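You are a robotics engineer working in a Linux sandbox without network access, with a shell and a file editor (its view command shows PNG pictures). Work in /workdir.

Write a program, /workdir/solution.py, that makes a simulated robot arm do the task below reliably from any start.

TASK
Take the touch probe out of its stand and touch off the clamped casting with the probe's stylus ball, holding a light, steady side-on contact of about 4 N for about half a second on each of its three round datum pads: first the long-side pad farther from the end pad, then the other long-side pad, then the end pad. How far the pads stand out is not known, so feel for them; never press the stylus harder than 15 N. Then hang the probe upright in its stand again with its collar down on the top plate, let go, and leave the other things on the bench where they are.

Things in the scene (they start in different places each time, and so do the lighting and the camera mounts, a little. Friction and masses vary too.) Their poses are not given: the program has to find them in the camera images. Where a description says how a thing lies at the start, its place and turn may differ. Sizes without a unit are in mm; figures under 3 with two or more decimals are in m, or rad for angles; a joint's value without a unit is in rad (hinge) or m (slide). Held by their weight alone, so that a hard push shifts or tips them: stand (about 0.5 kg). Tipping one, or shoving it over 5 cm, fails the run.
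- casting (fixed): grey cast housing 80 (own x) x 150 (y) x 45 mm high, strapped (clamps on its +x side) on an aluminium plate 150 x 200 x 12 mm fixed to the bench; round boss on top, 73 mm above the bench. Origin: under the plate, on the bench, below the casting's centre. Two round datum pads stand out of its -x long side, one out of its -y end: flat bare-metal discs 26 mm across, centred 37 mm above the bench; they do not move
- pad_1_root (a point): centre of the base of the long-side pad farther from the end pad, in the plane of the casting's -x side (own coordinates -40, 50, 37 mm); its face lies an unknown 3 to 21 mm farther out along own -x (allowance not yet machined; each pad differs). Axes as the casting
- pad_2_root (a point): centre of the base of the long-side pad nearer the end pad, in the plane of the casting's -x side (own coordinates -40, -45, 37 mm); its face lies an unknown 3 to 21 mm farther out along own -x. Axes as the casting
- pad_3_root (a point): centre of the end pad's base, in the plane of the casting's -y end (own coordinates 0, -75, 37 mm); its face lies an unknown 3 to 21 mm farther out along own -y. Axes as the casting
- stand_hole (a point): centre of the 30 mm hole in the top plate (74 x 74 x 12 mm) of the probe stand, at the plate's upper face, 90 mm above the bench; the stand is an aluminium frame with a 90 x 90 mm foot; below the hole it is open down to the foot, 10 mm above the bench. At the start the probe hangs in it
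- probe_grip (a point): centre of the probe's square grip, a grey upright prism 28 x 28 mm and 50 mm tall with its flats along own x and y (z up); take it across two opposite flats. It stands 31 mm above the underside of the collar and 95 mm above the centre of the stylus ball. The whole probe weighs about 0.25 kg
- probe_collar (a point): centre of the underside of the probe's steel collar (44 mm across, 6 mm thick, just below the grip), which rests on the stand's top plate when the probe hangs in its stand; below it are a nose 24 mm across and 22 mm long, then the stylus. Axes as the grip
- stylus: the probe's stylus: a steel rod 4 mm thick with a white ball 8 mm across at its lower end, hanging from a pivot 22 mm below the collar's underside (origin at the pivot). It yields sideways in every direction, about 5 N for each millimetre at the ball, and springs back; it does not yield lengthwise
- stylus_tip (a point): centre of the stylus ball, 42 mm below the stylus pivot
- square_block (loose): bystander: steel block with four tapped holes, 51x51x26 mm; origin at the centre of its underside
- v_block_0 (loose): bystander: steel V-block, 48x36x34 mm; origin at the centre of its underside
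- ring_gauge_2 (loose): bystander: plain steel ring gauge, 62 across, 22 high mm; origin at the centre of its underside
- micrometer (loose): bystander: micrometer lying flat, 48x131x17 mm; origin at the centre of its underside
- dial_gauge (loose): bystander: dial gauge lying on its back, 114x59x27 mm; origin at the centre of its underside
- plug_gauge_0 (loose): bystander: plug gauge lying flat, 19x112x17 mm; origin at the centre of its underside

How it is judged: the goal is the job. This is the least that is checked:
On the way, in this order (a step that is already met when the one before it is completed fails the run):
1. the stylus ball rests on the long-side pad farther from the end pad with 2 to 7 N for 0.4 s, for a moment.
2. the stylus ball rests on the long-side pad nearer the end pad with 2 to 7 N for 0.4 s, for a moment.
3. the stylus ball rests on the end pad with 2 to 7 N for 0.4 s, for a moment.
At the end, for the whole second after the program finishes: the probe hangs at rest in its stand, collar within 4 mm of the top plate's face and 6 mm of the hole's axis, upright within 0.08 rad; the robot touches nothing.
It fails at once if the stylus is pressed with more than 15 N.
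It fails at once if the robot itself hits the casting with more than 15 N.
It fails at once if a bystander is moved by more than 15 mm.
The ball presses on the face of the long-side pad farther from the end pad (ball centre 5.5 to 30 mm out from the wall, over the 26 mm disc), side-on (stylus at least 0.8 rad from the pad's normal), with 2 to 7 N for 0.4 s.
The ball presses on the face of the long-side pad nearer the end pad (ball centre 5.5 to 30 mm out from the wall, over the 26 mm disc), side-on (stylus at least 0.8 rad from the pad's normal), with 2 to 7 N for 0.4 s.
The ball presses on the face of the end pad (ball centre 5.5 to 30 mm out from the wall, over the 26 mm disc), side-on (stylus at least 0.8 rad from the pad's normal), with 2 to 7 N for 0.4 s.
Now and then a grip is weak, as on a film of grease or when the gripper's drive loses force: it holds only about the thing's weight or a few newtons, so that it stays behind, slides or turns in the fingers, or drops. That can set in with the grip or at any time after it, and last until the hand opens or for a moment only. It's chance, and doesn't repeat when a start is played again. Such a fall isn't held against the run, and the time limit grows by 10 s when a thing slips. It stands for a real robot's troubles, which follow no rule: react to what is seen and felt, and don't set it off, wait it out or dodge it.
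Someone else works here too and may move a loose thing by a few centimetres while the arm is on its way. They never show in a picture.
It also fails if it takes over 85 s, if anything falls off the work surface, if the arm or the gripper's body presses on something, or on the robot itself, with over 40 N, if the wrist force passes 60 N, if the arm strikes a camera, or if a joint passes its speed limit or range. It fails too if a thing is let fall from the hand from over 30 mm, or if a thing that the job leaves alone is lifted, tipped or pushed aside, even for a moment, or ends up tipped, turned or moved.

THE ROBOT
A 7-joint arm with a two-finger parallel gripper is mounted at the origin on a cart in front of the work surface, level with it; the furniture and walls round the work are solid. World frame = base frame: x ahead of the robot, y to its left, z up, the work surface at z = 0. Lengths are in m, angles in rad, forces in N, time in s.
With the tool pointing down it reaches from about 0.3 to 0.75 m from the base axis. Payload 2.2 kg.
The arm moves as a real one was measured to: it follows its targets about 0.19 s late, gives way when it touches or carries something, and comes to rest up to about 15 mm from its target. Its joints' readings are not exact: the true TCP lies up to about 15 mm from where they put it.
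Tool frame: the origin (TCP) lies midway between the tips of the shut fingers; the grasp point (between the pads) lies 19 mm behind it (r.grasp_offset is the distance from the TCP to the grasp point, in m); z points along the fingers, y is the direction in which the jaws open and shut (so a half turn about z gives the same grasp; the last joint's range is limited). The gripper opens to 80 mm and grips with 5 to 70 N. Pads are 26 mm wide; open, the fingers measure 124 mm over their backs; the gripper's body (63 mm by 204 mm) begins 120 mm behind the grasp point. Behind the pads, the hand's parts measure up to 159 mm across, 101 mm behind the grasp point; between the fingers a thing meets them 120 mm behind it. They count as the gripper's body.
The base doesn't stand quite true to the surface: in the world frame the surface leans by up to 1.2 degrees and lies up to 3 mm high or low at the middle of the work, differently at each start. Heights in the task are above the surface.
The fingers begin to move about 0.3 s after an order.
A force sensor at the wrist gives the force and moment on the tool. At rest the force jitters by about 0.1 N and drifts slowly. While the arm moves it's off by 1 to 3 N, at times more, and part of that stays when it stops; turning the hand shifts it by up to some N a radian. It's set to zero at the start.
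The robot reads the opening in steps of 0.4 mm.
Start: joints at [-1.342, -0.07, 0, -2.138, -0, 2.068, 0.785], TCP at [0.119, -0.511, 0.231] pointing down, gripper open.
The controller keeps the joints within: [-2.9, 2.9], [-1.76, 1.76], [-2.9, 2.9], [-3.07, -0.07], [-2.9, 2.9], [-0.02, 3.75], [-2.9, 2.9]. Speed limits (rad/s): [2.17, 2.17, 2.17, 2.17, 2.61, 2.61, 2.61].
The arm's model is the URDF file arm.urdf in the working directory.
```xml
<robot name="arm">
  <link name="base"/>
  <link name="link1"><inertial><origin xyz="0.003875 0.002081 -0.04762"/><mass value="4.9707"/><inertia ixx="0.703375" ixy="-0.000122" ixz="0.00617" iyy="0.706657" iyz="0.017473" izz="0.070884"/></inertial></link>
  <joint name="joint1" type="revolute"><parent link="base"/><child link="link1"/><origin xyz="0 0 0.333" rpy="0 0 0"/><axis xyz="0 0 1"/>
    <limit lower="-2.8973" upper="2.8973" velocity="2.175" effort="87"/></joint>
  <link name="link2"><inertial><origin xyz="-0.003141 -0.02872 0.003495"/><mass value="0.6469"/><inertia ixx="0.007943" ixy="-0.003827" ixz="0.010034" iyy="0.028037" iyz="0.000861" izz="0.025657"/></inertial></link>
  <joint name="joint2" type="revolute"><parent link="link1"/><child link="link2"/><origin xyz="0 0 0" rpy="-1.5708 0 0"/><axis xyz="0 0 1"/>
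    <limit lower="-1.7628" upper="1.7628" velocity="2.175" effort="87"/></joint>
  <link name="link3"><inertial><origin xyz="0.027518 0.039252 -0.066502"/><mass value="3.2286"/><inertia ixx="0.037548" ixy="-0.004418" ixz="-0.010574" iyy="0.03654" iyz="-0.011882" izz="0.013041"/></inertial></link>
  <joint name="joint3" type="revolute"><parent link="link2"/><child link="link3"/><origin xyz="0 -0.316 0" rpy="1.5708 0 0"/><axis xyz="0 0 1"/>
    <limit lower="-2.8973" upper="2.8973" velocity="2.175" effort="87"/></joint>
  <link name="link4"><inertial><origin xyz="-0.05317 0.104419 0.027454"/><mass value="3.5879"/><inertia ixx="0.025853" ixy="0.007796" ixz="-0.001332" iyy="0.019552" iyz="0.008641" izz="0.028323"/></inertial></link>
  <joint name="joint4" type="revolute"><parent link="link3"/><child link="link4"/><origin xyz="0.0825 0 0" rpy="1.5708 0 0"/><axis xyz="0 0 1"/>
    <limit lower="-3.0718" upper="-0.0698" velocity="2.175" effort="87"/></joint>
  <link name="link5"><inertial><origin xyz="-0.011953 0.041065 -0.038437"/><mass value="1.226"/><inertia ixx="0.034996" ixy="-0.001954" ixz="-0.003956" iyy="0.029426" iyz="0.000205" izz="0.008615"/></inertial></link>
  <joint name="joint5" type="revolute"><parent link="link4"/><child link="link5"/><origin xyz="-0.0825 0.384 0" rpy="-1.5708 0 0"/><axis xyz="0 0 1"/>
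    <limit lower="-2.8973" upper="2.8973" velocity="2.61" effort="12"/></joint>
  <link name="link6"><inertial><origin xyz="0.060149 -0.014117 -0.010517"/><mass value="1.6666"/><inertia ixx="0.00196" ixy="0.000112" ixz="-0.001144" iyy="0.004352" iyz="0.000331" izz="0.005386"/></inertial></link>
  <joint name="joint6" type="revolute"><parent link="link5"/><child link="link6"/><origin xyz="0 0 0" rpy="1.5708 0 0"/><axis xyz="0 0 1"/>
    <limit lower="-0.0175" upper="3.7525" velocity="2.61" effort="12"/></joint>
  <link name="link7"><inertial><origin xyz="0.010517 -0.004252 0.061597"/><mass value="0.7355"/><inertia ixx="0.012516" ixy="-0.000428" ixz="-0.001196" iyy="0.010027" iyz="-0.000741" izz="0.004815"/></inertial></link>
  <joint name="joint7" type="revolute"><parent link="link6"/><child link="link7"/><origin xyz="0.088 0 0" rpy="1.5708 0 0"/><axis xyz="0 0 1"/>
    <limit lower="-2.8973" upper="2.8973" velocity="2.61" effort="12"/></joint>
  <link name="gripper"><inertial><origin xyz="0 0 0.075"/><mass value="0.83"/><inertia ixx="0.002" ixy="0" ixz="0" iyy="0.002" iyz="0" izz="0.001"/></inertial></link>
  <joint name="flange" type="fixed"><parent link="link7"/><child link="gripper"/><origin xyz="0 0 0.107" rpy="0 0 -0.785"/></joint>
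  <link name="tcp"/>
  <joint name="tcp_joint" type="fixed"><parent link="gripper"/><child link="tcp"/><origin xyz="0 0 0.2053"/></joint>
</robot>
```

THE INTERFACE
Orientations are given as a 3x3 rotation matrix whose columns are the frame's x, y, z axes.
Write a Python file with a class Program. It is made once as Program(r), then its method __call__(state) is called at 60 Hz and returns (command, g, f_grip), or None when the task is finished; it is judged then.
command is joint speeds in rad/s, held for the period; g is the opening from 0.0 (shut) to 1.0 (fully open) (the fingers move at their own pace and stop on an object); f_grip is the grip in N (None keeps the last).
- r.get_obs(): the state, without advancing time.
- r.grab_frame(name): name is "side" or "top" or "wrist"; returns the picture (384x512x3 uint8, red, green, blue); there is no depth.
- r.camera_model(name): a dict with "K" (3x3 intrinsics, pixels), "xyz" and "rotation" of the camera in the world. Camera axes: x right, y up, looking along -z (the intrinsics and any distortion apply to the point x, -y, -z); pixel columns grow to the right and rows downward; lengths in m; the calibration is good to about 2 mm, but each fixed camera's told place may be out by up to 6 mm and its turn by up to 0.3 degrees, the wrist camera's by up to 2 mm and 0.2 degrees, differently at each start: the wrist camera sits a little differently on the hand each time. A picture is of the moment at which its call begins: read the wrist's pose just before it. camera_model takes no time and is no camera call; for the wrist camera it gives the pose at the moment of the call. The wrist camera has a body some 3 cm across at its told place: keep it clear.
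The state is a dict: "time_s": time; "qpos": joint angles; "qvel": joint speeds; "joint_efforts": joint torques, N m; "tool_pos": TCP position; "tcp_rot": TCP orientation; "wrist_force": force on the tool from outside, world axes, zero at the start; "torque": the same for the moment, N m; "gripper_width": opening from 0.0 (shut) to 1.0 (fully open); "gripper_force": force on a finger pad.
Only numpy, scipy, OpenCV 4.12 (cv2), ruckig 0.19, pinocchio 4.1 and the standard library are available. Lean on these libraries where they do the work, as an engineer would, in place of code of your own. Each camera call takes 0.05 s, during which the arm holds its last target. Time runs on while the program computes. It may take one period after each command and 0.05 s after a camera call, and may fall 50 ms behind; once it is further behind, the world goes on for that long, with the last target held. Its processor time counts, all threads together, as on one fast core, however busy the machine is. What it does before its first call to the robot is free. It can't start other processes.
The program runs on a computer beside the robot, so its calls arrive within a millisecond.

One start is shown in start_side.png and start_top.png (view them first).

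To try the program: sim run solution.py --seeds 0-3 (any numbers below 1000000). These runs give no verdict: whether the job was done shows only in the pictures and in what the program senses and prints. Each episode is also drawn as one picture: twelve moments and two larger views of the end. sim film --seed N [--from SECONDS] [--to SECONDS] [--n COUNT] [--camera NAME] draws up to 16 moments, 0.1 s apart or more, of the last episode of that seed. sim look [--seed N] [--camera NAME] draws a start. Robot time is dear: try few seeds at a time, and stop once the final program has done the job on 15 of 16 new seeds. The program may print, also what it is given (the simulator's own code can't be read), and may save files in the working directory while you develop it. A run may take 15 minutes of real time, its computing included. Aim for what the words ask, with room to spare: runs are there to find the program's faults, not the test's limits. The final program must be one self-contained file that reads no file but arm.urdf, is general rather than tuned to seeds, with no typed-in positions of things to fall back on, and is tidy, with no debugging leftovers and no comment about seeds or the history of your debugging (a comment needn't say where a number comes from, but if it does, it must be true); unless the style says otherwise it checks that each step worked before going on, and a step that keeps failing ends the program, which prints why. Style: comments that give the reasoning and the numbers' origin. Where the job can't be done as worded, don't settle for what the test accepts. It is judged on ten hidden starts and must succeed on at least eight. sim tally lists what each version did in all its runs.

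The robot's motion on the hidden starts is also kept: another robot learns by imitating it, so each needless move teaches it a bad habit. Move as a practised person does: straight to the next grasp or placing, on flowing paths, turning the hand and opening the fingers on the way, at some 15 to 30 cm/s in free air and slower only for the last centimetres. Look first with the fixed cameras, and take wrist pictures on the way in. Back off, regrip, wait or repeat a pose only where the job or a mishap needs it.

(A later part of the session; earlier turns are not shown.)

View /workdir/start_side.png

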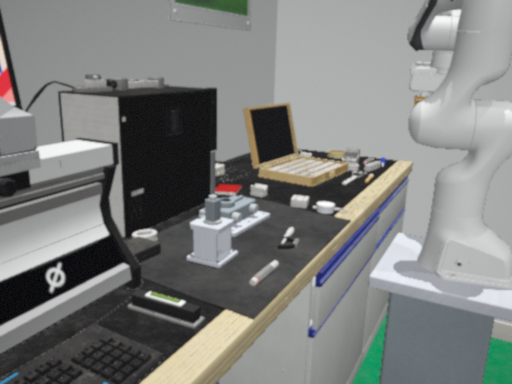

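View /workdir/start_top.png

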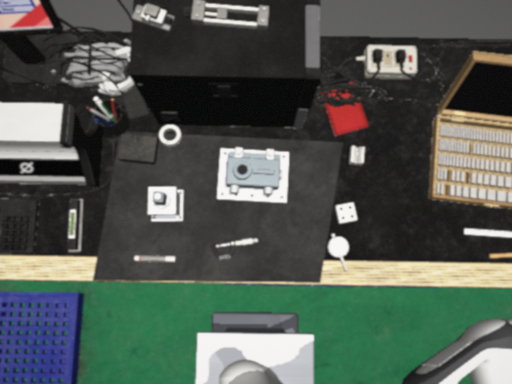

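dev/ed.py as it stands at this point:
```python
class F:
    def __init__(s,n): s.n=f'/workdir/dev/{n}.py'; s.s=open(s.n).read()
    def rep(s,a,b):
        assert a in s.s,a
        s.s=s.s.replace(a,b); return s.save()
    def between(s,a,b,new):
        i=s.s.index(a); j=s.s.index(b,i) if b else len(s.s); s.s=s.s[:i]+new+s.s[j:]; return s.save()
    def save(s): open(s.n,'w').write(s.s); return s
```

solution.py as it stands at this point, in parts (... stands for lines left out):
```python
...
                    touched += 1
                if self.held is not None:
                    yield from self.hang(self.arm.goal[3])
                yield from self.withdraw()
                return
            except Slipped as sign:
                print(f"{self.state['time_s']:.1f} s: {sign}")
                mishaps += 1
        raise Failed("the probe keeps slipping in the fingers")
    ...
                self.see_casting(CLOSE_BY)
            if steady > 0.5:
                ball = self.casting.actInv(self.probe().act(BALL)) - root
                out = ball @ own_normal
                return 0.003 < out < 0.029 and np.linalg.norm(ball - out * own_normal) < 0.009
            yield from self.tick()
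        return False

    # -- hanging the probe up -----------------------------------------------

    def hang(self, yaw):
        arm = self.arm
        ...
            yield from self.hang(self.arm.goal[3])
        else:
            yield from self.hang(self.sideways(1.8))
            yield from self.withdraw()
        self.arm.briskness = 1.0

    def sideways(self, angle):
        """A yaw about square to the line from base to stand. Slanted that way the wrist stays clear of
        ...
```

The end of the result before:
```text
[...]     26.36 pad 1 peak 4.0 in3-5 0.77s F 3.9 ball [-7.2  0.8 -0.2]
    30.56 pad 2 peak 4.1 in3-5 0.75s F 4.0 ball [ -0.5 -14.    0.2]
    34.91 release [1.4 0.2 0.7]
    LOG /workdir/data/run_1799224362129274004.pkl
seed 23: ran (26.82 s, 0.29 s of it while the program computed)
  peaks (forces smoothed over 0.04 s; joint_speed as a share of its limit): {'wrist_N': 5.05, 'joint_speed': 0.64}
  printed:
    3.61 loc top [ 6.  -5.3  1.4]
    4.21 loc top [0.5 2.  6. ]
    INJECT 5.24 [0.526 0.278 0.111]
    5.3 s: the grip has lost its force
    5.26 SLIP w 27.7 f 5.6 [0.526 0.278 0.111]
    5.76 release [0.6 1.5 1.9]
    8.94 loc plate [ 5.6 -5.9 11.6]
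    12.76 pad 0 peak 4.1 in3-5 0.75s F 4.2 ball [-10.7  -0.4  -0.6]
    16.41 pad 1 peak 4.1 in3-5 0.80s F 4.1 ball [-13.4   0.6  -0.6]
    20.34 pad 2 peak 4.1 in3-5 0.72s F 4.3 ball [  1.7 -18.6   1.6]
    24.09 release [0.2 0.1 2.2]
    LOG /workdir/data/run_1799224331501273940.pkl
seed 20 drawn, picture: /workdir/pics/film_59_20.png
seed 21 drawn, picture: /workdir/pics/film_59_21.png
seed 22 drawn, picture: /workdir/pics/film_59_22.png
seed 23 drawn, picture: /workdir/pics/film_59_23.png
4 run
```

```bash
cd /workdir/dev; python3 - <<'E'
from ed import F
t=F('part_task')
t.rep('''                out = ball @ own_normal
                return 0.003 < out < 0.029 and np.linalg.norm(ball - out * own_normal) < 0.009
''','''                out = ball @ own_normal
                aside = np.linalg.norm(ball - out * own_normal)
                print(f"Pad {index + 1}: held {force():.1f} N, ball centre {1000 * out:.0f} mm from the wall "
                      f"and {1000 * aside:.0f} mm from the pad's axis")
                # On a face it is 7 to 25 mm out and within 13 mm of the axis; the pictures are good to 4 mm.
                return 0.003 < out < 0.029 and aside < 0.009
''')
t.rep('''                yield from self.withdraw()
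                return
''','''                yield from self.withdraw()
                print("Done: the probe hangs in its stand")
                return
''')
E
cd ..; cat dev/part_head.py dev/part_see.py dev/part_arm.py dev/part_task.py > solution.py; awk 'length>120{print FILENAME":"FNR": "length}' solution.py; wc -l solution.py; sed -n '1,285p' solution.py
```

```bash
cd /workdir; sed -n '/-- senses/,$p' solution.py
```

```text
solution.py:263: 124
1105 solution.py
"""Touch off a clamped casting with a hand-held probe, and hang the probe up again.

The top camera gives the rough places of casting and stand. The arm's readings are
out by up to 15 mm, so every close approach is steered by wrist pictures taken on the
way in, by fitting the things' outlines to the picture's edges. The pads are found by
feel. If the probe slips it is put back and taken afresh; if it falls it is picked up.

Lengths are in m and angles in rad unless a comment says otherwise.
"""
from collections import deque, namedtuple

import cv2
import numpy as np
import pinocchio as pin
import ruckig
from scipy import ndimage
from scipy.spatial.transform import Rotation

DT = 1.0 / 60.0
UP = np.array([0.0, 0.0, 1.0])


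def rot_z(angle):
    return pin.rpy.rpyToMatrix(0.0, 0.0, float(angle))


def rot_y(angle):
    return pin.rpy.rpyToMatrix(0.0, float(angle), 0.0)


def upright(position, yaw):
    return pin.SE3(rot_z(yaw), np.array(position, float))


def yaw_of(pose):
    return np.arctan2(pose.rotation[1, 0], pose.rotation[0, 0])


def nearest_turn(angle, wanted, period):
    """The angle that equals `angle` up to whole periods and lies nearest to `wanted`."""
    return angle + period * np.round((wanted - angle) / period)


def place(pose, points):
    return points @ pose.rotation.T + pose.translation


# ---------------------------------------------------------------------------
# Seeing
# ---------------------------------------------------------------------------
# A thing is a few convex parts. `shade` says what a part's outline looks like:
# brighter than what lies behind it, darker, either, or not to be relied on (the
# part then only hides others). `hidden_by` lists the parts that may cover the
# outline or merge with it.
BRIGHT, DARK, EITHER, UNSEEN = 1, -1, 0, None
Part = namedtuple("Part", "corners shade hidden_by")
Fit = namedtuple("Fit", "pose support in_view")


def box(size_x, size_y, z0, z1, x=0.0, y=0.0, radius=0.0):
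    """Corners (m) of an upright box given in mm, its upright edges rounded by `radius`."""
    turn = np.pi / 2 * (np.arange(4)[:, None] + (np.array([0.0, 0.5, 1.0]) if radius else 0.5))
    inner = np.array([[1, 1], [-1, 1], [-1, -1], [1, -1]])[:, None] * (np.array([size_x, size_y]) / 2 - radius)
    ring = (inner + radius * np.stack([np.cos(turn), np.sin(turn)], -1)).reshape(-1, 2) + [x, y]
    return np.array([(*p, z) for z in {z0, z1} for p in ring]) / 1000


def drum(diameter, z0, z1, x=0.0, y=0.0):
    """Corners (m) of an upright cylinder given in mm."""
    turn = np.linspace(0.0, 2 * np.pi, 20, endpoint=False)
    ring = diameter / 2 * np.c_[np.cos(turn), np.sin(turn)] + [x, y]
    return np.array([(*p, z) for z in {z0, z1} for p in ring]) / 1000


# Sizes are the task's, except those of the bore, the clamps, the stand's frame and the
# probe's cap and rounded upper end, which were measured in wrist pictures.
CASTING = {
    "plate": Part(box(150, 200, 0, 12), BRIGHT, ("body", "clamps")),
    "bore": Part(drum(30, 73, 73, y=30), DARK, ()),
    "body": Part(box(80, 150, 12, 57), UNSEEN, ()),
    "clamps": Part(box(45, 115, 12, 50, x=55), UNSEEN, ()),
}
STAND = {
    "top": Part(box(74, 74, 78, 90), BRIGHT, ("foot", "frame", "grip")),
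    "foot": Part(box(90, 90, 0, 10), BRIGHT, ("top", "frame", "grip")),
    "frame": Part(box(66, 66, 10, 78), UNSEEN, ()),
}
LOADED_STAND = {**STAND, "grip": Part(box(30, 30, 96, 150), UNSEEN, ())}
PROBE = {                          # origin: centre of the collar's underside
    "grip": Part(box(28, 28, 6, 50, radius=2.75), DARK, ()),
    "cap": Part(drum(18, 60, 60), BRIGHT, ()),
}
HELD_PROBE = {                     # seen against anything from white plate to black bench
    "grip": PROBE["grip"]._replace(shade=EITHER),
    "cap": PROBE["cap"],
    "collar": Part(drum(44, 0, 6), EITHER, ("grip",)),
}
SIDE_PROBE = {                     # seen from the side, where all its parts show
    "grip": Part(box(28, 28, 6, 50, radius=2.75), EITHER, ("collar", "cap")),
    "cap": Part(drum(18, 50, 60), EITHER, ("grip",)),
    "collar": Part(drum(44, 0, 6), EITHER, ("grip", "nose")),
    "nose": Part(drum(24, -20, 0), EITHER, ("collar", "rod")),
    "rod": Part(drum(4, -61, -20), EITHER, ("nose", "ball", "collar")),
    "ball": Part(np.vstack([drum(8, -65.5, -62.5), drum(4, -67.7, -60.3)]), EITHER, ("rod", "collar")),
}
PROBE_BULK = np.vstack([drum(44, 0, 6), box(28, 28, 6, 60), drum(8, -68, -60)])
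LYING_SPREAD = [0.008, 0.01, 0.01, 0.15, 0.08, 0.1]      # a lying probe's own x points up


class View:
    """One picture with the camera's and the hand's pose at that moment."""

    def __init__(self, image, camera, hand, shift):
        self.image, self.K, self.hand = image, camera["K"], hand
        self.axes = camera["rotation"] * [1.0, -1.0, -1.0]
        self.origin = camera["xyz"] + self.axes @ shift
        self.grey = cv2.GaussianBlur(cv2.cvtColor(image, cv2.COLOR_RGB2GRAY).astype(np.float32), (0, 0), 0.6)
        # Only the fingers are a deep orange: under half as much blue as red.
        red, _, blue = cv2.split(cv2.blur(image, (3, 3)))
        self.fingers = ((blue < red // 2) & (red > 40)).astype(np.uint8)
        self.blocked = cv2.dilate(self.fingers, np.ones((7, 7), np.uint8))

    def project(self, points):
        ray = (points - self.origin) @ (self.axes @ self.K.T)
        return ray[..., :2] / ray[..., 2:]

    def on_plane(self, pixel, height):
        ray = self.axes @ np.linalg.solve(self.K, [pixel[0], pixel[1], 1.0])
        return self.origin + ray * (height - self.origin[2]) / ray[2]

    def block(self, points):
        """Rule out the pixels covered by a convex thing in front."""
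        hull = cv2.convexHull(self.project(points).astype(np.int32))
        cv2.fillConvexPoly(self.blocked, hull, 1)
        cv2.polylines(self.blocked, [hull], True, 1, 7)

    @staticmethod
    def sample(picture, pixels, outside=0):
        """Values of `picture` at an array (n, m, 2) of pixel positions."""
        return cv2.remap(picture, pixels.astype(np.float32), None, cv2.INTER_LINEAR, borderValue=outside)

    def outline(self, thing, pose, spacing):
        """Points (own frame) on the thing's visible outline, their outward pixel normals and their shades."""
        pixels = {name: self.project(place(pose, part.corners)).astype(np.float32) for name, part in thing.items()}
        hulls = {name: cv2.convexHull(p, returnPoints=False).ravel() for name, p in pixels.items()}
        sides = {}
        for name, hull in hulls.items():
            along = pixels[name][np.roll(hull, -1)] - pixels[name][hull]
            length = np.linalg.norm(along, axis=1) + 1e-6
            sides[name] = (pixels[name][hull], along, length, along[:, ::-1] * [1.0, -1.0] / length[:, None])
        points, normals, shades = [], [], []
        for name, part in thing.items():
            if part.shade is not UNSEEN:
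                start, along, length, outward = sides[name]
                ends = np.cumsum(length)
                way = np.arange(spacing / 2, ends[-1], spacing)
                side = np.searchsorted(ends, way)
                share = (1.0 - (ends[side] - way) / length[side])[:, None]
                pixel = start[side] + share * along[side]
                free = np.ones(len(way), bool)
                for corner, _, _, out in (sides[other] for other in part.hidden_by if other in sides):
                    free &= (pixel @ out.T - (corner * out).sum(1)).max(1) > 0.5
                first, second = part.corners[hulls[name]], part.corners[np.roll(hulls[name], -1)]
                points.append((first[side] + share * (second[side] - first[side]))[free])
                normals.append(outward[side][free])
                shades += [part.shade] * free.sum()
        return np.vstack(points), np.vstack(normals), np.array(shades)

    def search(self, thing, poses, reach, step):
        """The pose, among `poses` shifted level by up to `reach`, whose outline has the most contrast.
        Contrast is a capped brightness ratio, so shadowed and sunlit edges count alike."""
        level = np.log(self.grey + 15.0)
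        level[self.blocked > 0] = np.nan
        line = np.arange(-reach, reach + step / 2, step)
        shifts = np.stack(np.meshgrid(line, line, 0.0), -1).reshape(-1, 3)
        best, best_score = poses[0], -np.inf
        for pose in poses:
            scale = self.K[0, 0] / np.linalg.norm(pose.translation - self.origin)      # pixels per metre
            points, normals, shades = self.outline(thing, pose, max(3.0, 0.006 * scale))
            pixels = self.project(place(pose, points) + shifts[:, None])
            across = max(1.5, 0.75 * step * scale) * normals
            contrast = self.sample(level, pixels - across, np.nan) - self.sample(level, pixels + across, np.nan)
            contrast = np.where(shades == EITHER, np.abs(contrast), shades * contrast)
            scores = np.nan_to_num(np.clip(contrast, -0.3, 0.7)).mean(1)
            if scores.max() > best_score:
                best, best_score = pin.SE3(pose.rotation, pose.translation + shifts[scores.argmax()]), scores.max()
        return best

    def fit(self, thing, prior, spread, start=None, windows=(6, 4, 3, 2)):
        """Pull the outline on to the picture's edges by robust Gauss-Newton steps.

        `spread` is the prior's standard deviation along, then about, the thing's own axes.
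        Of the outline, the share `in_view` is not covered; of that, the share `support` lies on an edge."""
        pose = prior if start is None else start
        stay = np.diag(1.0 / np.square(spread))
        for window in windows:
            points, normals, shades = self.outline(thing, pose, 3.0)
            pixels = self.project(place(pose, points))
            offsets = np.arange(-window - 1.0, window + 1.1, 0.5)
            rays = pixels[:, None] + offsets[:, None] * normals[:, None]
            seen = self.sample(self.blocked, rays, 1).max(1) == 0
            if seen.sum() < 15:
                return Fit(pose, 0.0, 0.0)
            points, normals, pixels, shades = points[seen], normals[seen], pixels[seen], shades[seen, None]
            grey = self.sample(self.grey, rays[seen])
            # The edge is chosen by brightness ratio, but placed at the centroid of the
            # plain slope, since a ratio is biased towards the dark side.
            drop = grey[:, :-4] - grey[:, 4:]
            drop = np.where(shades == EITHER, np.abs(drop), np.maximum(shades * drop, 0.0))
            ratio = drop / (grey[:, :-4] + grey[:, 4:] + 20.0)
            offsets = offsets[2:-2]
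            chosen = offsets[(ratio * np.exp(-0.3 * (offsets / window) ** 2)).argmax(1)]
            weight = drop ** 2 * (np.abs(offsets - chosen[:, None]) <= 1.5) + 1e-9
            miss = weight @ offsets / weight.sum(1)
            sharp = ratio.max(1) > 0.04
            nudged = [self.project(place(pose * pin.exp6(1e-5 * axis), points)) for axis in np.eye(6)]
            jac = np.stack([((p - pixels) * normals).sum(1) / 1e-5 for p in nudged], 1)
            pull, step = stay @ pin.log6(pose.inverse() * prior).vector, np.zeros(6)
            for scale in (window, window / 2, window / 4):
                # Neighbouring points share their errors, hence the cautious 1 / 4 per px^2.
                trust = sharp / (1.0 + ((miss - jac @ step) / scale) ** 2) ** 2 / 4.0
                information = jac.T @ (trust[:, None] * jac)
                step = np.linalg.solve(information + stay, jac.T @ (trust * miss) + pull)
            pose = pose * pin.exp6(step)
            support = np.mean(sharp & (np.abs(miss - jac @ step) < 1.0))
        return Fit(pose, support, seen.mean())


def bright_patches(view):
    """Centre pixel and half-width (m) of each bright, colourless patch in the arm's reach."""
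    bright = view.image.min(2) > np.median(view.grey[view.grey < 90.0]) * 1.5 + 40.0
    filled = ndimage.binary_fill_holes(cv2.morphologyEx(bright.astype(np.uint8), cv2.MORPH_CLOSE, np.ones((3, 3))))
    depth = cv2.GaussianBlur(cv2.distanceTransform(filled.astype(np.uint8), cv2.DIST_L2, 5), (0, 0), 2.0)
    labels, count = ndimage.label((depth == cv2.dilate(depth, np.ones((21, 21)))) & (depth > 5.0))
    for row, column in ndimage.center_of_mass(labels > 0, labels, range(1, count + 1)):
        point = view.on_plane((column, row), 0.0)
        if point[0] > 0.3 and np.hypot(*point[:2]) < 0.78:
            yield (column, row), depth[round(row), round(column)] * np.linalg.norm(point - view.origin) / view.K[0, 0]


def find_from_above(view, thing, half_width, height, yaws):
    """Best fit of `thing` among the bright patches of about its size (`height`: that of the patch's middle)."""
    fits = []
    for pixel, size in bright_patches(view):
        if 0.8 * half_width < size < 1.25 * half_width:
            centre = view.on_plane(pixel, height) * [1.0, 1.0, 0.0]
            guess = view.search(thing, [upright(centre, yaw) for yaw in yaws], 0.020, 0.005)
            fits.append(view.fit(thing, guess, [0.02, 0.02, 1e-4, 1e-4, 1e-4, 0.2], windows=(3, 2, 2)))
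    return max(fits, key=lambda fit: fit.support, default=None)


def lying(point, yaw):
    """A probe at rest on collar rim and grip end, its stylus pointing along `yaw`."""
    return pin.SE3(rot_z(yaw) @ rot_y(-np.pi / 2 - 0.17), np.array(point, float))      # 8 mm of fall in 47 mm


def find_lying(view, centre, reach):
    """Best fit of a fallen probe whose collar is within `reach` of `centre`, or None."""
    fits = []
    for yaw in np.arange(0.0, 2 * np.pi, 0.2):
        rough = view.search(SIDE_PROBE, [lying(centre, yaw)], reach, 0.007)
        # The outline changes across the picture, so search again with the one seen at that place.
        guess = view.search(SIDE_PROBE, [lying(rough.translation, yaw + turn) for turn in (-0.07, 0.0, 0.07)], 0.012, 0.002)
        fits.append(view.fit(SIDE_PROBE, guess, LYING_SPREAD, windows=(4, 3, 2)))
    return max((fit for fit in fits if fit.in_view > 0.7), key=lambda fit: fit.support, default=None)


def camera_shift(view):
    """How far the wrist camera sits from its told place, in its own axes, judged by the open
    fingers. On average over many starts their tips, 0.195 m away, straddle pixel (253, 221.7)."""
    _, _, stats, _ = cv2.connectedComponentsWithStats(view.fingers[200:])
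    fingers = sorted(sorted(stats[1:].tolist(), key=lambda s: -s[cv2.CC_STAT_AREA])[:2])
    if len(fingers) < 2:
        return np.zeros(3)
    left, right = fingers
    middle = np.array([(left[0] + left[2] - 1 + right[0]) / 2, 200 + (left[1] + right[1]) / 2])
    shift = np.r_[[253.0, 221.7] - middle, 0.0] * 0.195 / view.K[0, 0]
    return shift if np.linalg.norm(shift) < 0.004 else np.zeros(3)      # more than the mount allows: a misreading


# ---------------------------------------------------------------------------
# Moving
# ---------------------------------------------------------------------------
# The arm acts like springs and dampers between target and joints, with dry
# friction in every joint. The figures are a least-squares fit of that model to
```

```text
    # -- senses -------------------------------------------------------------

    def hand(self):
        return pin.SE3(self.state["tcp_rot"], self.state["tool_pos"])

    def probe(self):
        return self.hand() * self.held

    def width(self):
        return self.state["gripper_width"] * FULL_OPENING

    def firm(self):
        return self.state["gripper_force"] > 0.6 * GRIP_FORCE

    def wrench(self, periods=3):
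        return np.median(list(self.wrenches)[-periods:], axis=0)

    def side_force(self, zero):
        """Level force on the ball. It is taken from the moment: on a lever of 0.39 m that is some five
        times quieter than the force reading, and far less disturbed by the arm's motion."""
        lever = self.probe().act(BALL) - self.hand().act(-SENSOR_TO_TCP * UP)
        return np.cross((self.wrench() - zero)[3:], lever) / (lever @ lever)

    def picture(self, name="wrist"):
        hand, camera = self.hand(), self.r.camera_model(name)
        view = View(self.r.grab_frame(name), camera, hand, self.shift if name == "wrist" else np.zeros(3))
        self.state = self.r.get_obs()
        return view

    def survey(self):
        """Find casting and stand from above. That is good to a centimetre or two as the arm
        reckons; wrist pictures on the way in, which share the arm's errors, do the rest."""
        self.arm.start(self.state)
        self.shift = camera_shift(self.picture())
        for _ in range(ATTEMPTS):
            top = self.picture("top")
            casting = find_from_above(top, CASTING, 0.073, 0.012, np.arange(0.0, 2 * np.pi, 0.13))
            stand = find_from_above(top, LOADED_STAND, 0.047, 0.05, np.arange(-np.pi / 4, np.pi / 4, 0.13))
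            if casting and stand and min(casting.support, stand.support) > SEEN:
                self.casting, self.stand = casting.pose, stand.pose
                return
        raise Failed("the top camera does not show both the casting and the stand")

    @staticmethod
    def locate(view, thing, pose, spread):
        """Refit a thing near `pose`; failing that, search as far as someone may have moved it."""
        turned = [pose * upright(np.zeros(3), yaw) for yaw in np.arange(-0.6, 0.61, 0.15)]
        fits = []
        for poses, reach in (([pose], 0.03), (turned, 0.07)):
            guess = view.search(thing, poses, reach, 0.005)
            fits.append(view.fit(thing, guess, spread, windows=(8, 5, 3, 2)))
            # Blur costs some support, but so does a square matched by only two of its sides.
            moved = np.linalg.norm((fits[-1].pose.translation - pose.translation)[:2])
            if fits[-1].support > (0.72 if moved < 0.012 else 0.92):
                break
        best = max(fits, key=lambda fit: fit.support)
        return best.pose if best.support > SEEN else None

    def see_stand(self, view, thing, spread):
        pose = self.locate(view, thing, self.stand, spread)
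        if pose is None:
            raise Failed("the wrist camera does not show the stand")
        self.stand = pose

    def see_casting(self, spread):
        """Refit the casting and say whether that worked. It is fixed, so a poor view leaves the old pose good."""
        pose = self.locate(self.look_holding(), CASTING, self.casting, spread)
        self.casting = self.casting if pose is None else pose
        return pose is not None

    def see_hanging_probe(self, spread):
        """Fit the probe in its stand. It may sit 3 mm off centre, at any turn."""
        view = self.picture()
        self.see_stand(view, LOADED_STAND, spread)
        poses = [self.stand * upright(HOLE, yaw) for yaw in np.arange(-np.pi / 4, np.pi / 4, 0.1)]
        guess = view.search(PROBE, poses, 0.002, 0.002)
        centred = pin.SE3(guess.rotation, self.stand.act(HOLE))
        return view.fit(PROBE, centred, [0.002, 0.002, 0.001, 0.004, 0.004, 0.2], guess, (4, 3, 2))

    def fit_held(self, view):
        thing = HELD_PROBE if abs(hold_angle(self.held)) < 0.5 else SIDE_PROBE
        expected = view.hand * self.held
        fits = [view.fit(thing, expected, HOLD_SPREAD, windows=(5, 3, 2))]
        if fits[0].support < 0.65:
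            # Try the ways it can go between flat jaws: sliding, and pitching about the pads' centre.
            pads = upright(expected.actInv(view.hand.act(-self.r.grasp_offset * UP)), 0.0)
            for slide in np.arange(-0.024, 0.047, 0.005):
                poses = [expected * pads * pin.SE3(rot_y(pitch), -slide * UP) * pads.inverse()
                         for pitch in np.arange(-0.4, 0.41, 0.1)]
                fit = view.fit(thing, view.search(thing, poses, 0.004, 0.002), SLIP_SPREAD, windows=(8, 5, 3, 2))
                if fit.support > max(fits[0].support + 0.1, 0.65) and fit.in_view > 0.3:
                    fits.append(fit)
        return max(fits, key=lambda fit: fit.support)

    def look_holding(self):
        """Take a wrist picture, check in it how the probe sits in the fingers, and mask the probe out."""
        view = self.picture()
        fit = self.fit_held(view)
        if fit.support < 0.4:
            raise Slipped("the probe is not seen in the fingers")
        # Under 4 mm at the ball is within the fit's scatter.
        if fit.support > SEEN and np.linalg.norm(fit.pose.act(BALL) - (view.hand * self.held).act(BALL)) > 0.004:
            self.held = view.hand.inverse() * fit.pose
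            if self.trusted:
                raise Slipped("the probe has moved in the fingers")
        view.block(place(view.hand * self.held, PROBE_BULK))
        return view

    # -- letting time pass --------------------------------------------------

    def tick(self):
        yield
        # The reading's own offset reaches 9 N, and nothing in this job takes more than a few on top.
        if np.linalg.norm(self.wrench(5)[:3]) > 25.0:
            raise Failed("the hand has run into something")
        if self.held is not None and self.width() < 0.020:
            raise Slipped("the fingers have closed on nothing")
        if self.trusted and not self.firm():
            raise Slipped("the grip has lost its force")

    def wait_for(self, condition, limit):
        """Let time pass until the condition holds, for at most `limit` seconds; say whether it does."""
        end = self.state["time_s"] + limit
        while not condition() and self.state["time_s"] < end:
            yield from self.tick()
        return condition()

    def wait(self, seconds):
        yield from self.wait_for(lambda: False, seconds)

    def run_until(self, time_left):
        """Let the strokes run until only `time_left` of them remains; the next one overlaps by that much."""
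        yield from self.wait_for(lambda: self.arm.time_left() <= time_left, 15.0)

    def run_until_over(self, distance):
        """Let the strokes run until the hand is within `distance` of being over its goal."""
        def rest():
            x, y, _, _, roll, pitch = self.arm.goal - self.arm.reference()
            return np.hypot(x, y) + 0.08 * np.hypot(roll, pitch)      # the ball is 0.08 m beyond the TCP

        yield from self.wait_for(lambda: rest() < distance, 15.0)

    def lower(self, goal, speed, force):
        """Move down to `goal` unless the upward force rises by `force` first; say whether it did."""
        zero = self.wrench(20)
        self.arm.move(goal, speed)
        met = yield from self.wait_for(lambda: (self.wrench() - zero)[2] > force, self.arm.time_left() + 0.3)
        self.arm.cancel()
        return met

    def brake(self):
        """Stop along the path in 0.2 s."""
        while self.arm.time_left() > 0.0 and self.arm.rate > 0.0:
            self.arm.rate = max(self.arm.rate - DT / 0.2, 0.0)
            yield
        self.arm.cancel()

    # -- where the hand should be -------------------------------------------

    def pad_yaw(self, index):
        """The jaws shut along the pad's normal, so the touch cannot swivel the probe between them.
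        Of the two such turns this is the one with the camera on the side away from the clamps."""
        return nearest_turn(yaw_of(self.casting), 0.0, 2 * np.pi) + (np.pi / 2 if index < 2 else np.pi)

    def hand_at(self, thing, collar, yaw):
        """The hand pose that holds the probe square to `thing`, its collar at a point of that thing."""
        point = thing.act(collar)
        return hand_pose(point, thing.rotation[:, 2], np.clip(yaw, *yaw_range(point)), self.held)

    def hand_at_casting(self, ball, index):
        return self.hand_at(self.casting, ball - BALL, self.pad_yaw(index))

    def hand_at_stand(self, height, yaw):
        return self.hand_at(self.stand, HOLE + height * UP, yaw)

    @staticmethod
    def grasp_pose(probe, yaw):
        """Across the pair of flats nearest to `yaw` that the wrist can reach."""
        low, high = yaw_range(probe.translation)
        yaw = nearest_turn(yaw_of(probe), np.clip(yaw, low + np.pi / 4, high - np.pi / 4), np.pi / 2)
        return hand_pose(probe.translation, probe.rotation[:, 2], yaw, GRASP)

    def in_stand(self):
        """Whether the ball is down in the stand's hole."""
        ball = self.stand.actInv(self.probe().act(BALL))
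        return np.linalg.norm(ball[:2]) < 0.02 and ball[2] < HOLE[2] + 0.01

    # -- taking the probe ---------------------------------------------------

    def fetch(self, yaw):
        for _ in range(ATTEMPTS):
            probe = yield from self.reach_for_probe(yaw)
            if probe is not None and (yield from self.close_on(probe)):
                self.trusted = True
                self.arm.move(self.hand_at_stand(CARRY, self.arm.goal[3]))
                yield from self.run_until(0.35)
                self.look_holding()
                return
        raise Failed("could not get a square hold of the probe")

    def reach_for_probe(self, yaw):
        """Bring the open fingers round the grip; return the probe's pose, or None if it moved meanwhile."""
        arm, self.opening = self.arm, OPENING
        goal = self.grasp_pose(self.stand * upright(HOLE, 0.0), yaw)
        beside = np.linalg.norm((goal - arm.goal)[:2]) < 0.008 and abs(arm.goal[5]) < 0.15
        if beside:
            yaw = arm.goal[3]
        else:
            arm.move_level(goal)
            yield from self.run_until(0.55)
            arm.move(goal + np.r_[HOVER * UP, np.zeros(3)])
            yield from self.run_until_over(0.025)
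            yaw = goal[3]
        probe = self.see_hanging_probe(CLOSE_BY if beside else IN_PASSING).pose
        goal = self.grasp_pose(probe, yaw)
        arm.move_level(goal)
        yield from self.run_until_over(0.022)
        arm.move(goal, 0.15)
        if not beside:
            # A last look as the fingertips pass the cap, where the arm's errors are those of the grasp.
            yield from self.wait_for(lambda: self.state["tool_pos"][2] < goal[2] + 0.05, 2.0)
            before, probe = probe, self.see_hanging_probe(CLOSE_BY).pose
            if np.linalg.norm((probe.translation - before.translation)[:2]) > 0.010:
                yield from self.brake()
                arm.move(np.r_[arm.goal[:2], goal[2] + HOVER, arm.goal[3:]])
                yield from self.run_until(0.1)
                return None
            arm.move(self.grasp_pose(probe, goal[3]))
        yield from self.run_until(0.15)      # the fingers start 0.3 s after their order
        return probe

    def close_on(self, probe):
        """Shut the fingers; say whether they hold two opposite flats (28 mm, a little less under load)."""
        self.opening = 0.0
        yield from self.wait_for(lambda: self.state["gripper_force"] > 5.0 and self.width() < 0.030, 1.5)
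        yield from self.wait(0.05)
        if not 0.022 < self.width() < 0.030:
            self.opening = OPENING
            yield from self.wait_for(lambda: self.width() > OPENING - 0.005, 1.5)
            return False
        # The jaws centre and square the probe; the picture then gives its place between them.
        seen = self.hand().inverse() * probe
        self.held = pin.SE3(FLIP @ rot_y(hold_angle(seen)), seen.translation * [1.0, 0.0, 1.0])
        view = self.picture()
        fit = self.fit_held(view)
        if fit.support > SEEN:
            self.held = view.hand.inverse() * fit.pose
        self.arm.weight = PROBE_WEIGHT
        return True

    # -- touching off -------------------------------------------------------

    def go_to_pad(self, index):
        """Bring the ball to the stand-off in front of a pad: from above, or along the wall from the pad before."""
        arm = self.arm
        spot = PADS[index][0] + STANDOFF * PADS[index][1]
        ball = self.casting.actInv(place(upright(arm.goal[:3], 0.0), hand_rotation(arm.goal) @ self.held.act(BALL)))
        if ball[2] > 0.06:
            arm.move_level(self.hand_at_casting(spot, index))
            yield from self.run_until(0.45)
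            # Down to where the ball is still 20 mm over the casting's top, until a picture has placed the pad.
            arm.shift((0.082 - ball[2]) * UP)
            yield from self.run_until_over(0.02)
            if not self.see_casting(IN_PASSING):
                yield from self.run_until(0.0)
                if not self.see_casting(CLOSE_BY):
                    raise Failed("the wrist camera does not show the casting")
            arm.move(self.hand_at_casting(spot, index), 0.15)
        elif index == 2 and ball[0] < -0.04:
            # Round the corner where the two stand-off lines cross, turning the hand all the way.
            corner = np.array([PADS[1][0][0] - STANDOFF, spot[1], spot[2]])
            arm.move(np.r_[arm.goal[:3], self.hand_at_casting(spot, index)[3:]])
            arm.move(np.r_[self.hand_at_casting(corner, index)[:3], arm.goal[3:]], 0.15)
            yield from self.wait(0.45)
            arm.move(self.hand_at_casting(spot, index), 0.15)
        else:
            arm.move(self.hand_at_casting(spot, index))
        yield from self.run_until(0.2)
        self.see_casting(CLOSE_BY)
        arm.move(self.hand_at_casting(spot, index))
        yield from self.run_until(0.15)

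    def touch(self, index):
        root, normal = PADS[index]
        for _ in range(ATTEMPTS):
            on_pad = yield from self.press(index)
            self.arm.push, self.arm.correcting = np.zeros(3), True
            self.arm.move(self.hand_at_casting(root + STANDOFF * normal, index))
            # The ball must be back beyond the longest pad before it has gone far sideways.
            yield from self.run_until(0.3 if on_pad else 0.0)
            if on_pad:
                return
        raise Failed(f"no steady contact on pad {index + 1}")

    def press(self, index):
        """Creep up to a pad and hold the force; say whether that was done, and on the pad's face."""
        arm, (root, own_normal) = self.arm, PADS[index]
        normal = self.casting.rotation @ own_normal
        arm.shift(-STANDOFF * normal, CREEP)
        # The sensor's zero shifts with every move, so take it now, within the 7 mm that are surely free.
        yield from self.wait(0.45)
        zero = self.wrench(12)

        def force():
            return self.side_force(zero) @ normal

        if not (yield from self.wait_for(lambda: force() > 0.8, arm.time_left() + 0.2)):
            return False
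        # From here the arm's springs are the force source. At 3 /s the loop settles
        # without overshoot in spite of the arm's 0.19 s of lag.
        arm.cancel()
        arm.correcting, arm.push_reach = False, self.held.act(BALL)[2]
        push, steady, pictured = 1.0, 0.0, False
        for _ in range(round(4.0 / DT)):
            push = np.clip(push + 3.0 * DT * (TOUCH_FORCE - force()), -6.0, 10.0)
            arm.push = -push * normal
            steady = steady + DT if abs(force() - TOUCH_FORCE) < 0.8 else 0.0
            if steady > 0.35 and not pictured:
                pictured = True
                self.see_casting(CLOSE_BY)
            if steady > 0.5:
                ball = self.casting.actInv(self.probe().act(BALL)) - root
                out = ball @ own_normal
                aside = np.linalg.norm(ball - out * own_normal)
                print(f"Pad {index + 1}: held {force():.1f} N, ball centre {1000 * out:.0f} mm from the wall "
                      f"and {1000 * aside:.0f} mm from the pad's axis")
                # On a face it is 7 to 25 mm out and within 13 mm of the axis; the pictures are good to 4 mm.
                return 0.003 < out < 0.029 and aside < 0.009
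            yield from self.tick()
        return False

    # -- hanging the probe up -----------------------------------------------

    def hang(self, yaw):
        arm = self.arm
        if not self.in_stand():
            height = CARRY if self.trusted else CARRY + 0.015      # room for a doubtful hold to slide
            # Straight up first, for the ball to pass over the casting and the stand.
            rise = self.hand_at_stand(height, yaw)[2] - arm.goal[2]
            if rise > 0.005:
                arm.shift(rise * UP)
                yield from self.run_until(0.45)
            arm.move(self.hand_at_stand(height, yaw))
            yield from self.run_until(0.3)
            self.see_stand(self.look_holding(), STAND, SEEN_BEFORE)
            arm.move(self.hand_at_stand(height, yaw))
            yield from self.run_until_over(0.012)      # gone before the ball, with its 11 mm of room, is at the hole
        for _ in range(ATTEMPTS):
            if (yield from self.seat(yaw)):
                yield from self.release()
                return
        raise Failed("the probe's nose does not go into the stand")

    def seat(self, yaw):
        """Lower the probe until the stand takes it; say whether it is then down on its collar."""
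        arm = self.arm

        def height():
            return self.stand.actInv(self.probe().translation)[2] - HOLE[2]

        def lined_up():
            return np.linalg.norm(self.stand.actInv(self.probe().act(-0.022 * UP))[:2]) < 0.002

        def carried():
            return (self.wrench() - zero)[2] > LANDED

        if height() > 0.018:
            # The nose (22 mm long) has only 3 mm of room: line it up from a picture taken just above the hole.
            arm.move(self.hand_at_stand(0.028, yaw), 0.15)
            yield from self.run_until(0.3)
            # With the hand at a slant the arm's errors are not those of the earlier pictures.
            self.see_stand(self.look_holding(), STAND, CLOSE_BY if abs(arm.goal[5]) > 0.5 else SEEN_BEFORE)
            arm.move(self.hand_at_stand(0.028, yaw))
            yield from self.run_until(0.25)
            yield from self.wait_for(lined_up, 1.2)
        zero = self.wrench(30)
        if height() > 0.010:
            arm.move(self.hand_at_stand(0.005, yaw), 0.05)
            yield from self.wait_for(lambda: arm.time_left() < 0.15 or carried(), 2.0)
        if height() > 0.002 and not carried():
            arm.move(self.hand_at_stand(-0.007, yaw), CREEP)
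            yield from self.wait_for(carried, arm.time_left() + 0.3)
        arm.cancel()
        if height() < 0.007:      # the pictures give heights to some 3 mm; a nose caught on the rim reads 22
            return True
        arm.shift(0.015 * UP)
        yield from self.run_until(0.0)
        return False

    def release(self):
        self.held, self.trusted, self.opening = None, False, OPENING
        self.arm.weight, self.arm.correcting = 0.0, False
        # The target has run on below the landing; take that back, or the freed hand would dip.
        self.arm.shift((self.state["tool_pos"] - self.arm.goal[:3])[2] * UP)
        if not (yield from self.wait_for(lambda: self.width() > 0.034, 2.0)):
            raise Failed("the fingers do not open")
        self.arm.correcting = True

    def withdraw(self):
        """Rise off the probe, fingers down, and check that it hangs as it should."""
        goal = self.grasp_pose(self.stand * upright(HOLE, self.arm.goal[3] - yaw_of(self.stand)), self.arm.goal[3])
        self.arm.move(np.r_[goal[:3] + HOVER * UP, self.arm.goal[3], goal[4:]])
        yield from self.run_until(0.0)
        if self.see_hanging_probe(CLOSE_BY).support < 0.4:
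            raise Failed("the probe is not seen hanging in its stand")

    # -- mishaps ------------------------------------------------------------

    def recover(self):
        """After a slip: end with the probe either well held or hanging in its stand."""
        arm = self.arm
        off_pad = -0.008 * arm.push / max(np.linalg.norm(arm.push), 1.0)
        self.trusted, arm.push, arm.correcting = False, np.zeros(3), True
        yield from self.brake()
        for _ in range(round(0.25 / DT)):      # the time a sliding probe takes to stop or to be gone
            yield
        if self.held is None or self.width() < 0.020:
            yield from self.retrieve()
            return
        self.look_holding()
        if self.casting.actInv(self.probe().act(BALL))[2] < 0.020 and not self.in_stand():
            yield from self.regrip_standing()
        slid = np.linalg.norm(self.held.translation - GRASP.translation)
        self.trusted = self.firm() and slid < 0.008 and abs(hold_angle(self.held)) < 0.12 and not self.in_stand()
        arm.briskness = 1.0 if self.trusted else 0.4      # a weak grip has little to spare for acceleration
        arm.shift(off_pad)
        if not self.trusted:
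            yield from self.put_back()

    def regrip_standing(self):
        """The probe has slid down until it stands on its ball, and would topple if the hand rose.
        If the fingers slide on it, go down along it; then renew the grip too briefly for it to fall."""
        arm = self.arm
        slid = self.held.translation[2] - TIP_HEIGHT
        start, zero = self.state["tool_pos"][2], self.wrench(6)

        def gone_down():
            return start - self.state["tool_pos"][2]

        # Uncorrected, the arm is a soft spring: stopping at 5.5 N keeps the stylus under about 10.
        arm.correcting, arm.weight = False, 0.0
        arm.shift(-(slid + 0.015) * UP, CREEP)
        yield from self.wait_for(lambda: gone_down() > slid - 0.002 or (self.wrench() - zero)[2] > 5.5, arm.time_left())
        arm.cancel()
        arm.shift(self.state["tool_pos"] - arm.goal[:3])
        if gone_down() > slid / 2:
            self.held = upright(-gone_down() * UP, 0.0) * self.held
            self.opening = 0.034
            yield from self.wait(0.12)
            self.opening = 0.0
            yield from self.wait(0.6)
        arm.correcting, arm.weight = True, PROBE_WEIGHT
        self.look_holding()

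    def put_back(self):
        """Hang the probe up however it is held, so that it can be taken afresh."""
        if abs(hold_angle(self.held)) > 1.15:
            # Held crosswise, it would need a level hand, too near the bench. Laid across the
            # stand, it can be taken again at a slant that splits the quarter turn in two.
            probe = yield from self.lay_on_stand()
            self.arm.briskness = 0.4      # slanting the hand turns the wrist joints 1.5 times as fast
            yield from self.take_lying(probe, 0.034, 0.87)
        if abs(hold_angle(self.held)) < 0.5:
            yield from self.hang(self.arm.goal[3])
        else:
            yield from self.hang(self.sideways(1.8))
            yield from self.withdraw()
        self.arm.briskness = 1.0

    def sideways(self, angle):
        """A yaw about square to the line from base to stand. Slanted that way the wrist stays clear of
        its singular pose and its limits, and the hand of the equipment behind the work."""
        return np.arctan2(self.stand.translation[1], self.stand.translation[0]) + angle

    def retrieve(self):
        """The probe has left the fingers: it has stayed in its stand, or has fallen."""
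        arm = self.arm
        self.held, self.opening, arm.weight, arm.briskness = None, OPENING, 0.0, 1.0
        spot = arm.goal[:3].copy()
        arm.shift(max(self.stand.act(HOLE)[2] + TIP_HEIGHT + CARRY - spot[2], 0.0) * UP)
        yield from self.run_until(0.2)
        yield from self.wait_for(lambda: self.width() > OPENING - 0.005, 1.5)
        if np.linalg.norm((spot - self.stand.translation)[:2]) < 0.08:
            arm.move_level(np.r_[self.stand.act(HOLE), arm.goal[3], 0.0, 0.0])
            yield from self.run_until(0.0)
            if self.see_hanging_probe(CLOSE_BY).support > 0.5:
                return
        probe = yield from self.look_for_fallen(spot)
        yield from self.take_lying(probe, 0.028, 0.0)
        yield from self.put_back()

    def look_for_fallen(self, spot):
        """From 0.25 m up, the part of the picture above the fingers covers 0.5 by 0.2 m of bench."""
        self.opening = FULL_OPENING
        x = min(spot[0], self.casting.translation[0] - 0.07)      # no farther out than when probing
        for aside in (-0.04, -0.19, 0.11):
            y = np.clip(spot[1] + aside, -0.42, 0.35)
            self.arm.move([x, y, 0.25, np.pi / 2, 0.0, 0.0])
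            yield from self.run_until(0.0)
            yield from self.wait(0.2)
            view = self.picture()
            on_bench = np.array([x, y + 0.04, self.stand.translation[2] + 0.022])
            for centre, reach in ((on_bench, 0.2), (self.casting.act(0.08 * UP), 0.08)):
                fit = find_lying(view, centre, reach)
                if fit is not None and fit.support > 0.6:
                    return fit.pose
        raise Failed("the fallen probe is not to be seen")

    def take_lying(self, probe, along, lean):
        """Grip a lying probe `along` its length from the collar, the hand leaning towards its cap."""
        arm, self.opening = self.arm, 0.048      # narrow, as it may lie close to other things

        def grasp(back):
            point, axis = probe.act(along * UP), probe.rotation[:, 2]
            low, high = yaw_range(point)
            yaw = nearest_turn(np.arctan2(-axis[1], -axis[0]), (low + high) / 2, 2 * np.pi)
            pose = np.r_[point, np.clip(yaw, low, high), 0.0, lean]
            pose[:3] += (0.007 - back) * hand_rotation(pose)[:, 2]      # past the axis, short of what it lies on
            return pose

        for _ in range(ATTEMPTS):
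            if arm.goal[2] > grasp(0.05)[2]:
                arm.move_level(grasp(0.05))
                yield from self.run_until(0.3)
            arm.move(grasp(0.05))
            yield from self.run_until(0.0)
            yield from self.wait(0.2)
            view = self.picture()
            turned = [pin.SE3(rot_z(turn) @ probe.rotation, probe.translation) for turn in np.arange(-0.3, 0.31, 0.06)]
            fit = view.fit(SIDE_PROBE, view.search(SIDE_PROBE, turned, 0.024, 0.002), LYING_SPREAD)
            if fit.support < 0.5:
                continue
            probe = fit.pose
            arm.move(grasp(0.035))
            yield from self.run_until(0.1)
            yield from self.lower(grasp(0.0), 0.03, 3.0)
            if self.state["tool_pos"][2] < grasp(0.009)[2] and (yield from self.close_on(probe)):
                return
        raise Failed("could not get hold of the lying probe")

    def lay_on_stand(self):
        """Lay the probe across the top plate; return its pose. The collar's rim settles 6 mm into
        the hole, which stops it from rolling and leaves its axis 16 mm up, nearly level."""
        arm, yaw = self.arm, self.sideways(1.45)

        def over(height):
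            collar = self.stand.act(HOLE + (0.016 + height) * UP) + rot_z(yaw) @ [0.003, 0.0, 0.0]
            return hand_pose(collar, self.stand.rotation[:, 2], yaw, self.held, -np.pi / 2 - 0.06)

        arm.shift((over(0.05)[2] - arm.goal[2]) * UP)
        yield from self.run_until(0.3)
        arm.move(over(0.05))
        yield from self.run_until(0.1)
        self.see_stand(self.look_holding(), STAND, SEEN_BEFORE)
        arm.move(over(0.012), 0.1)
        yield from self.run_until(0.0)
        yield from self.lower(over(-0.008), CREEP, LANDED)
        probe = self.probe()
        yield from self.release()
        return probe
```

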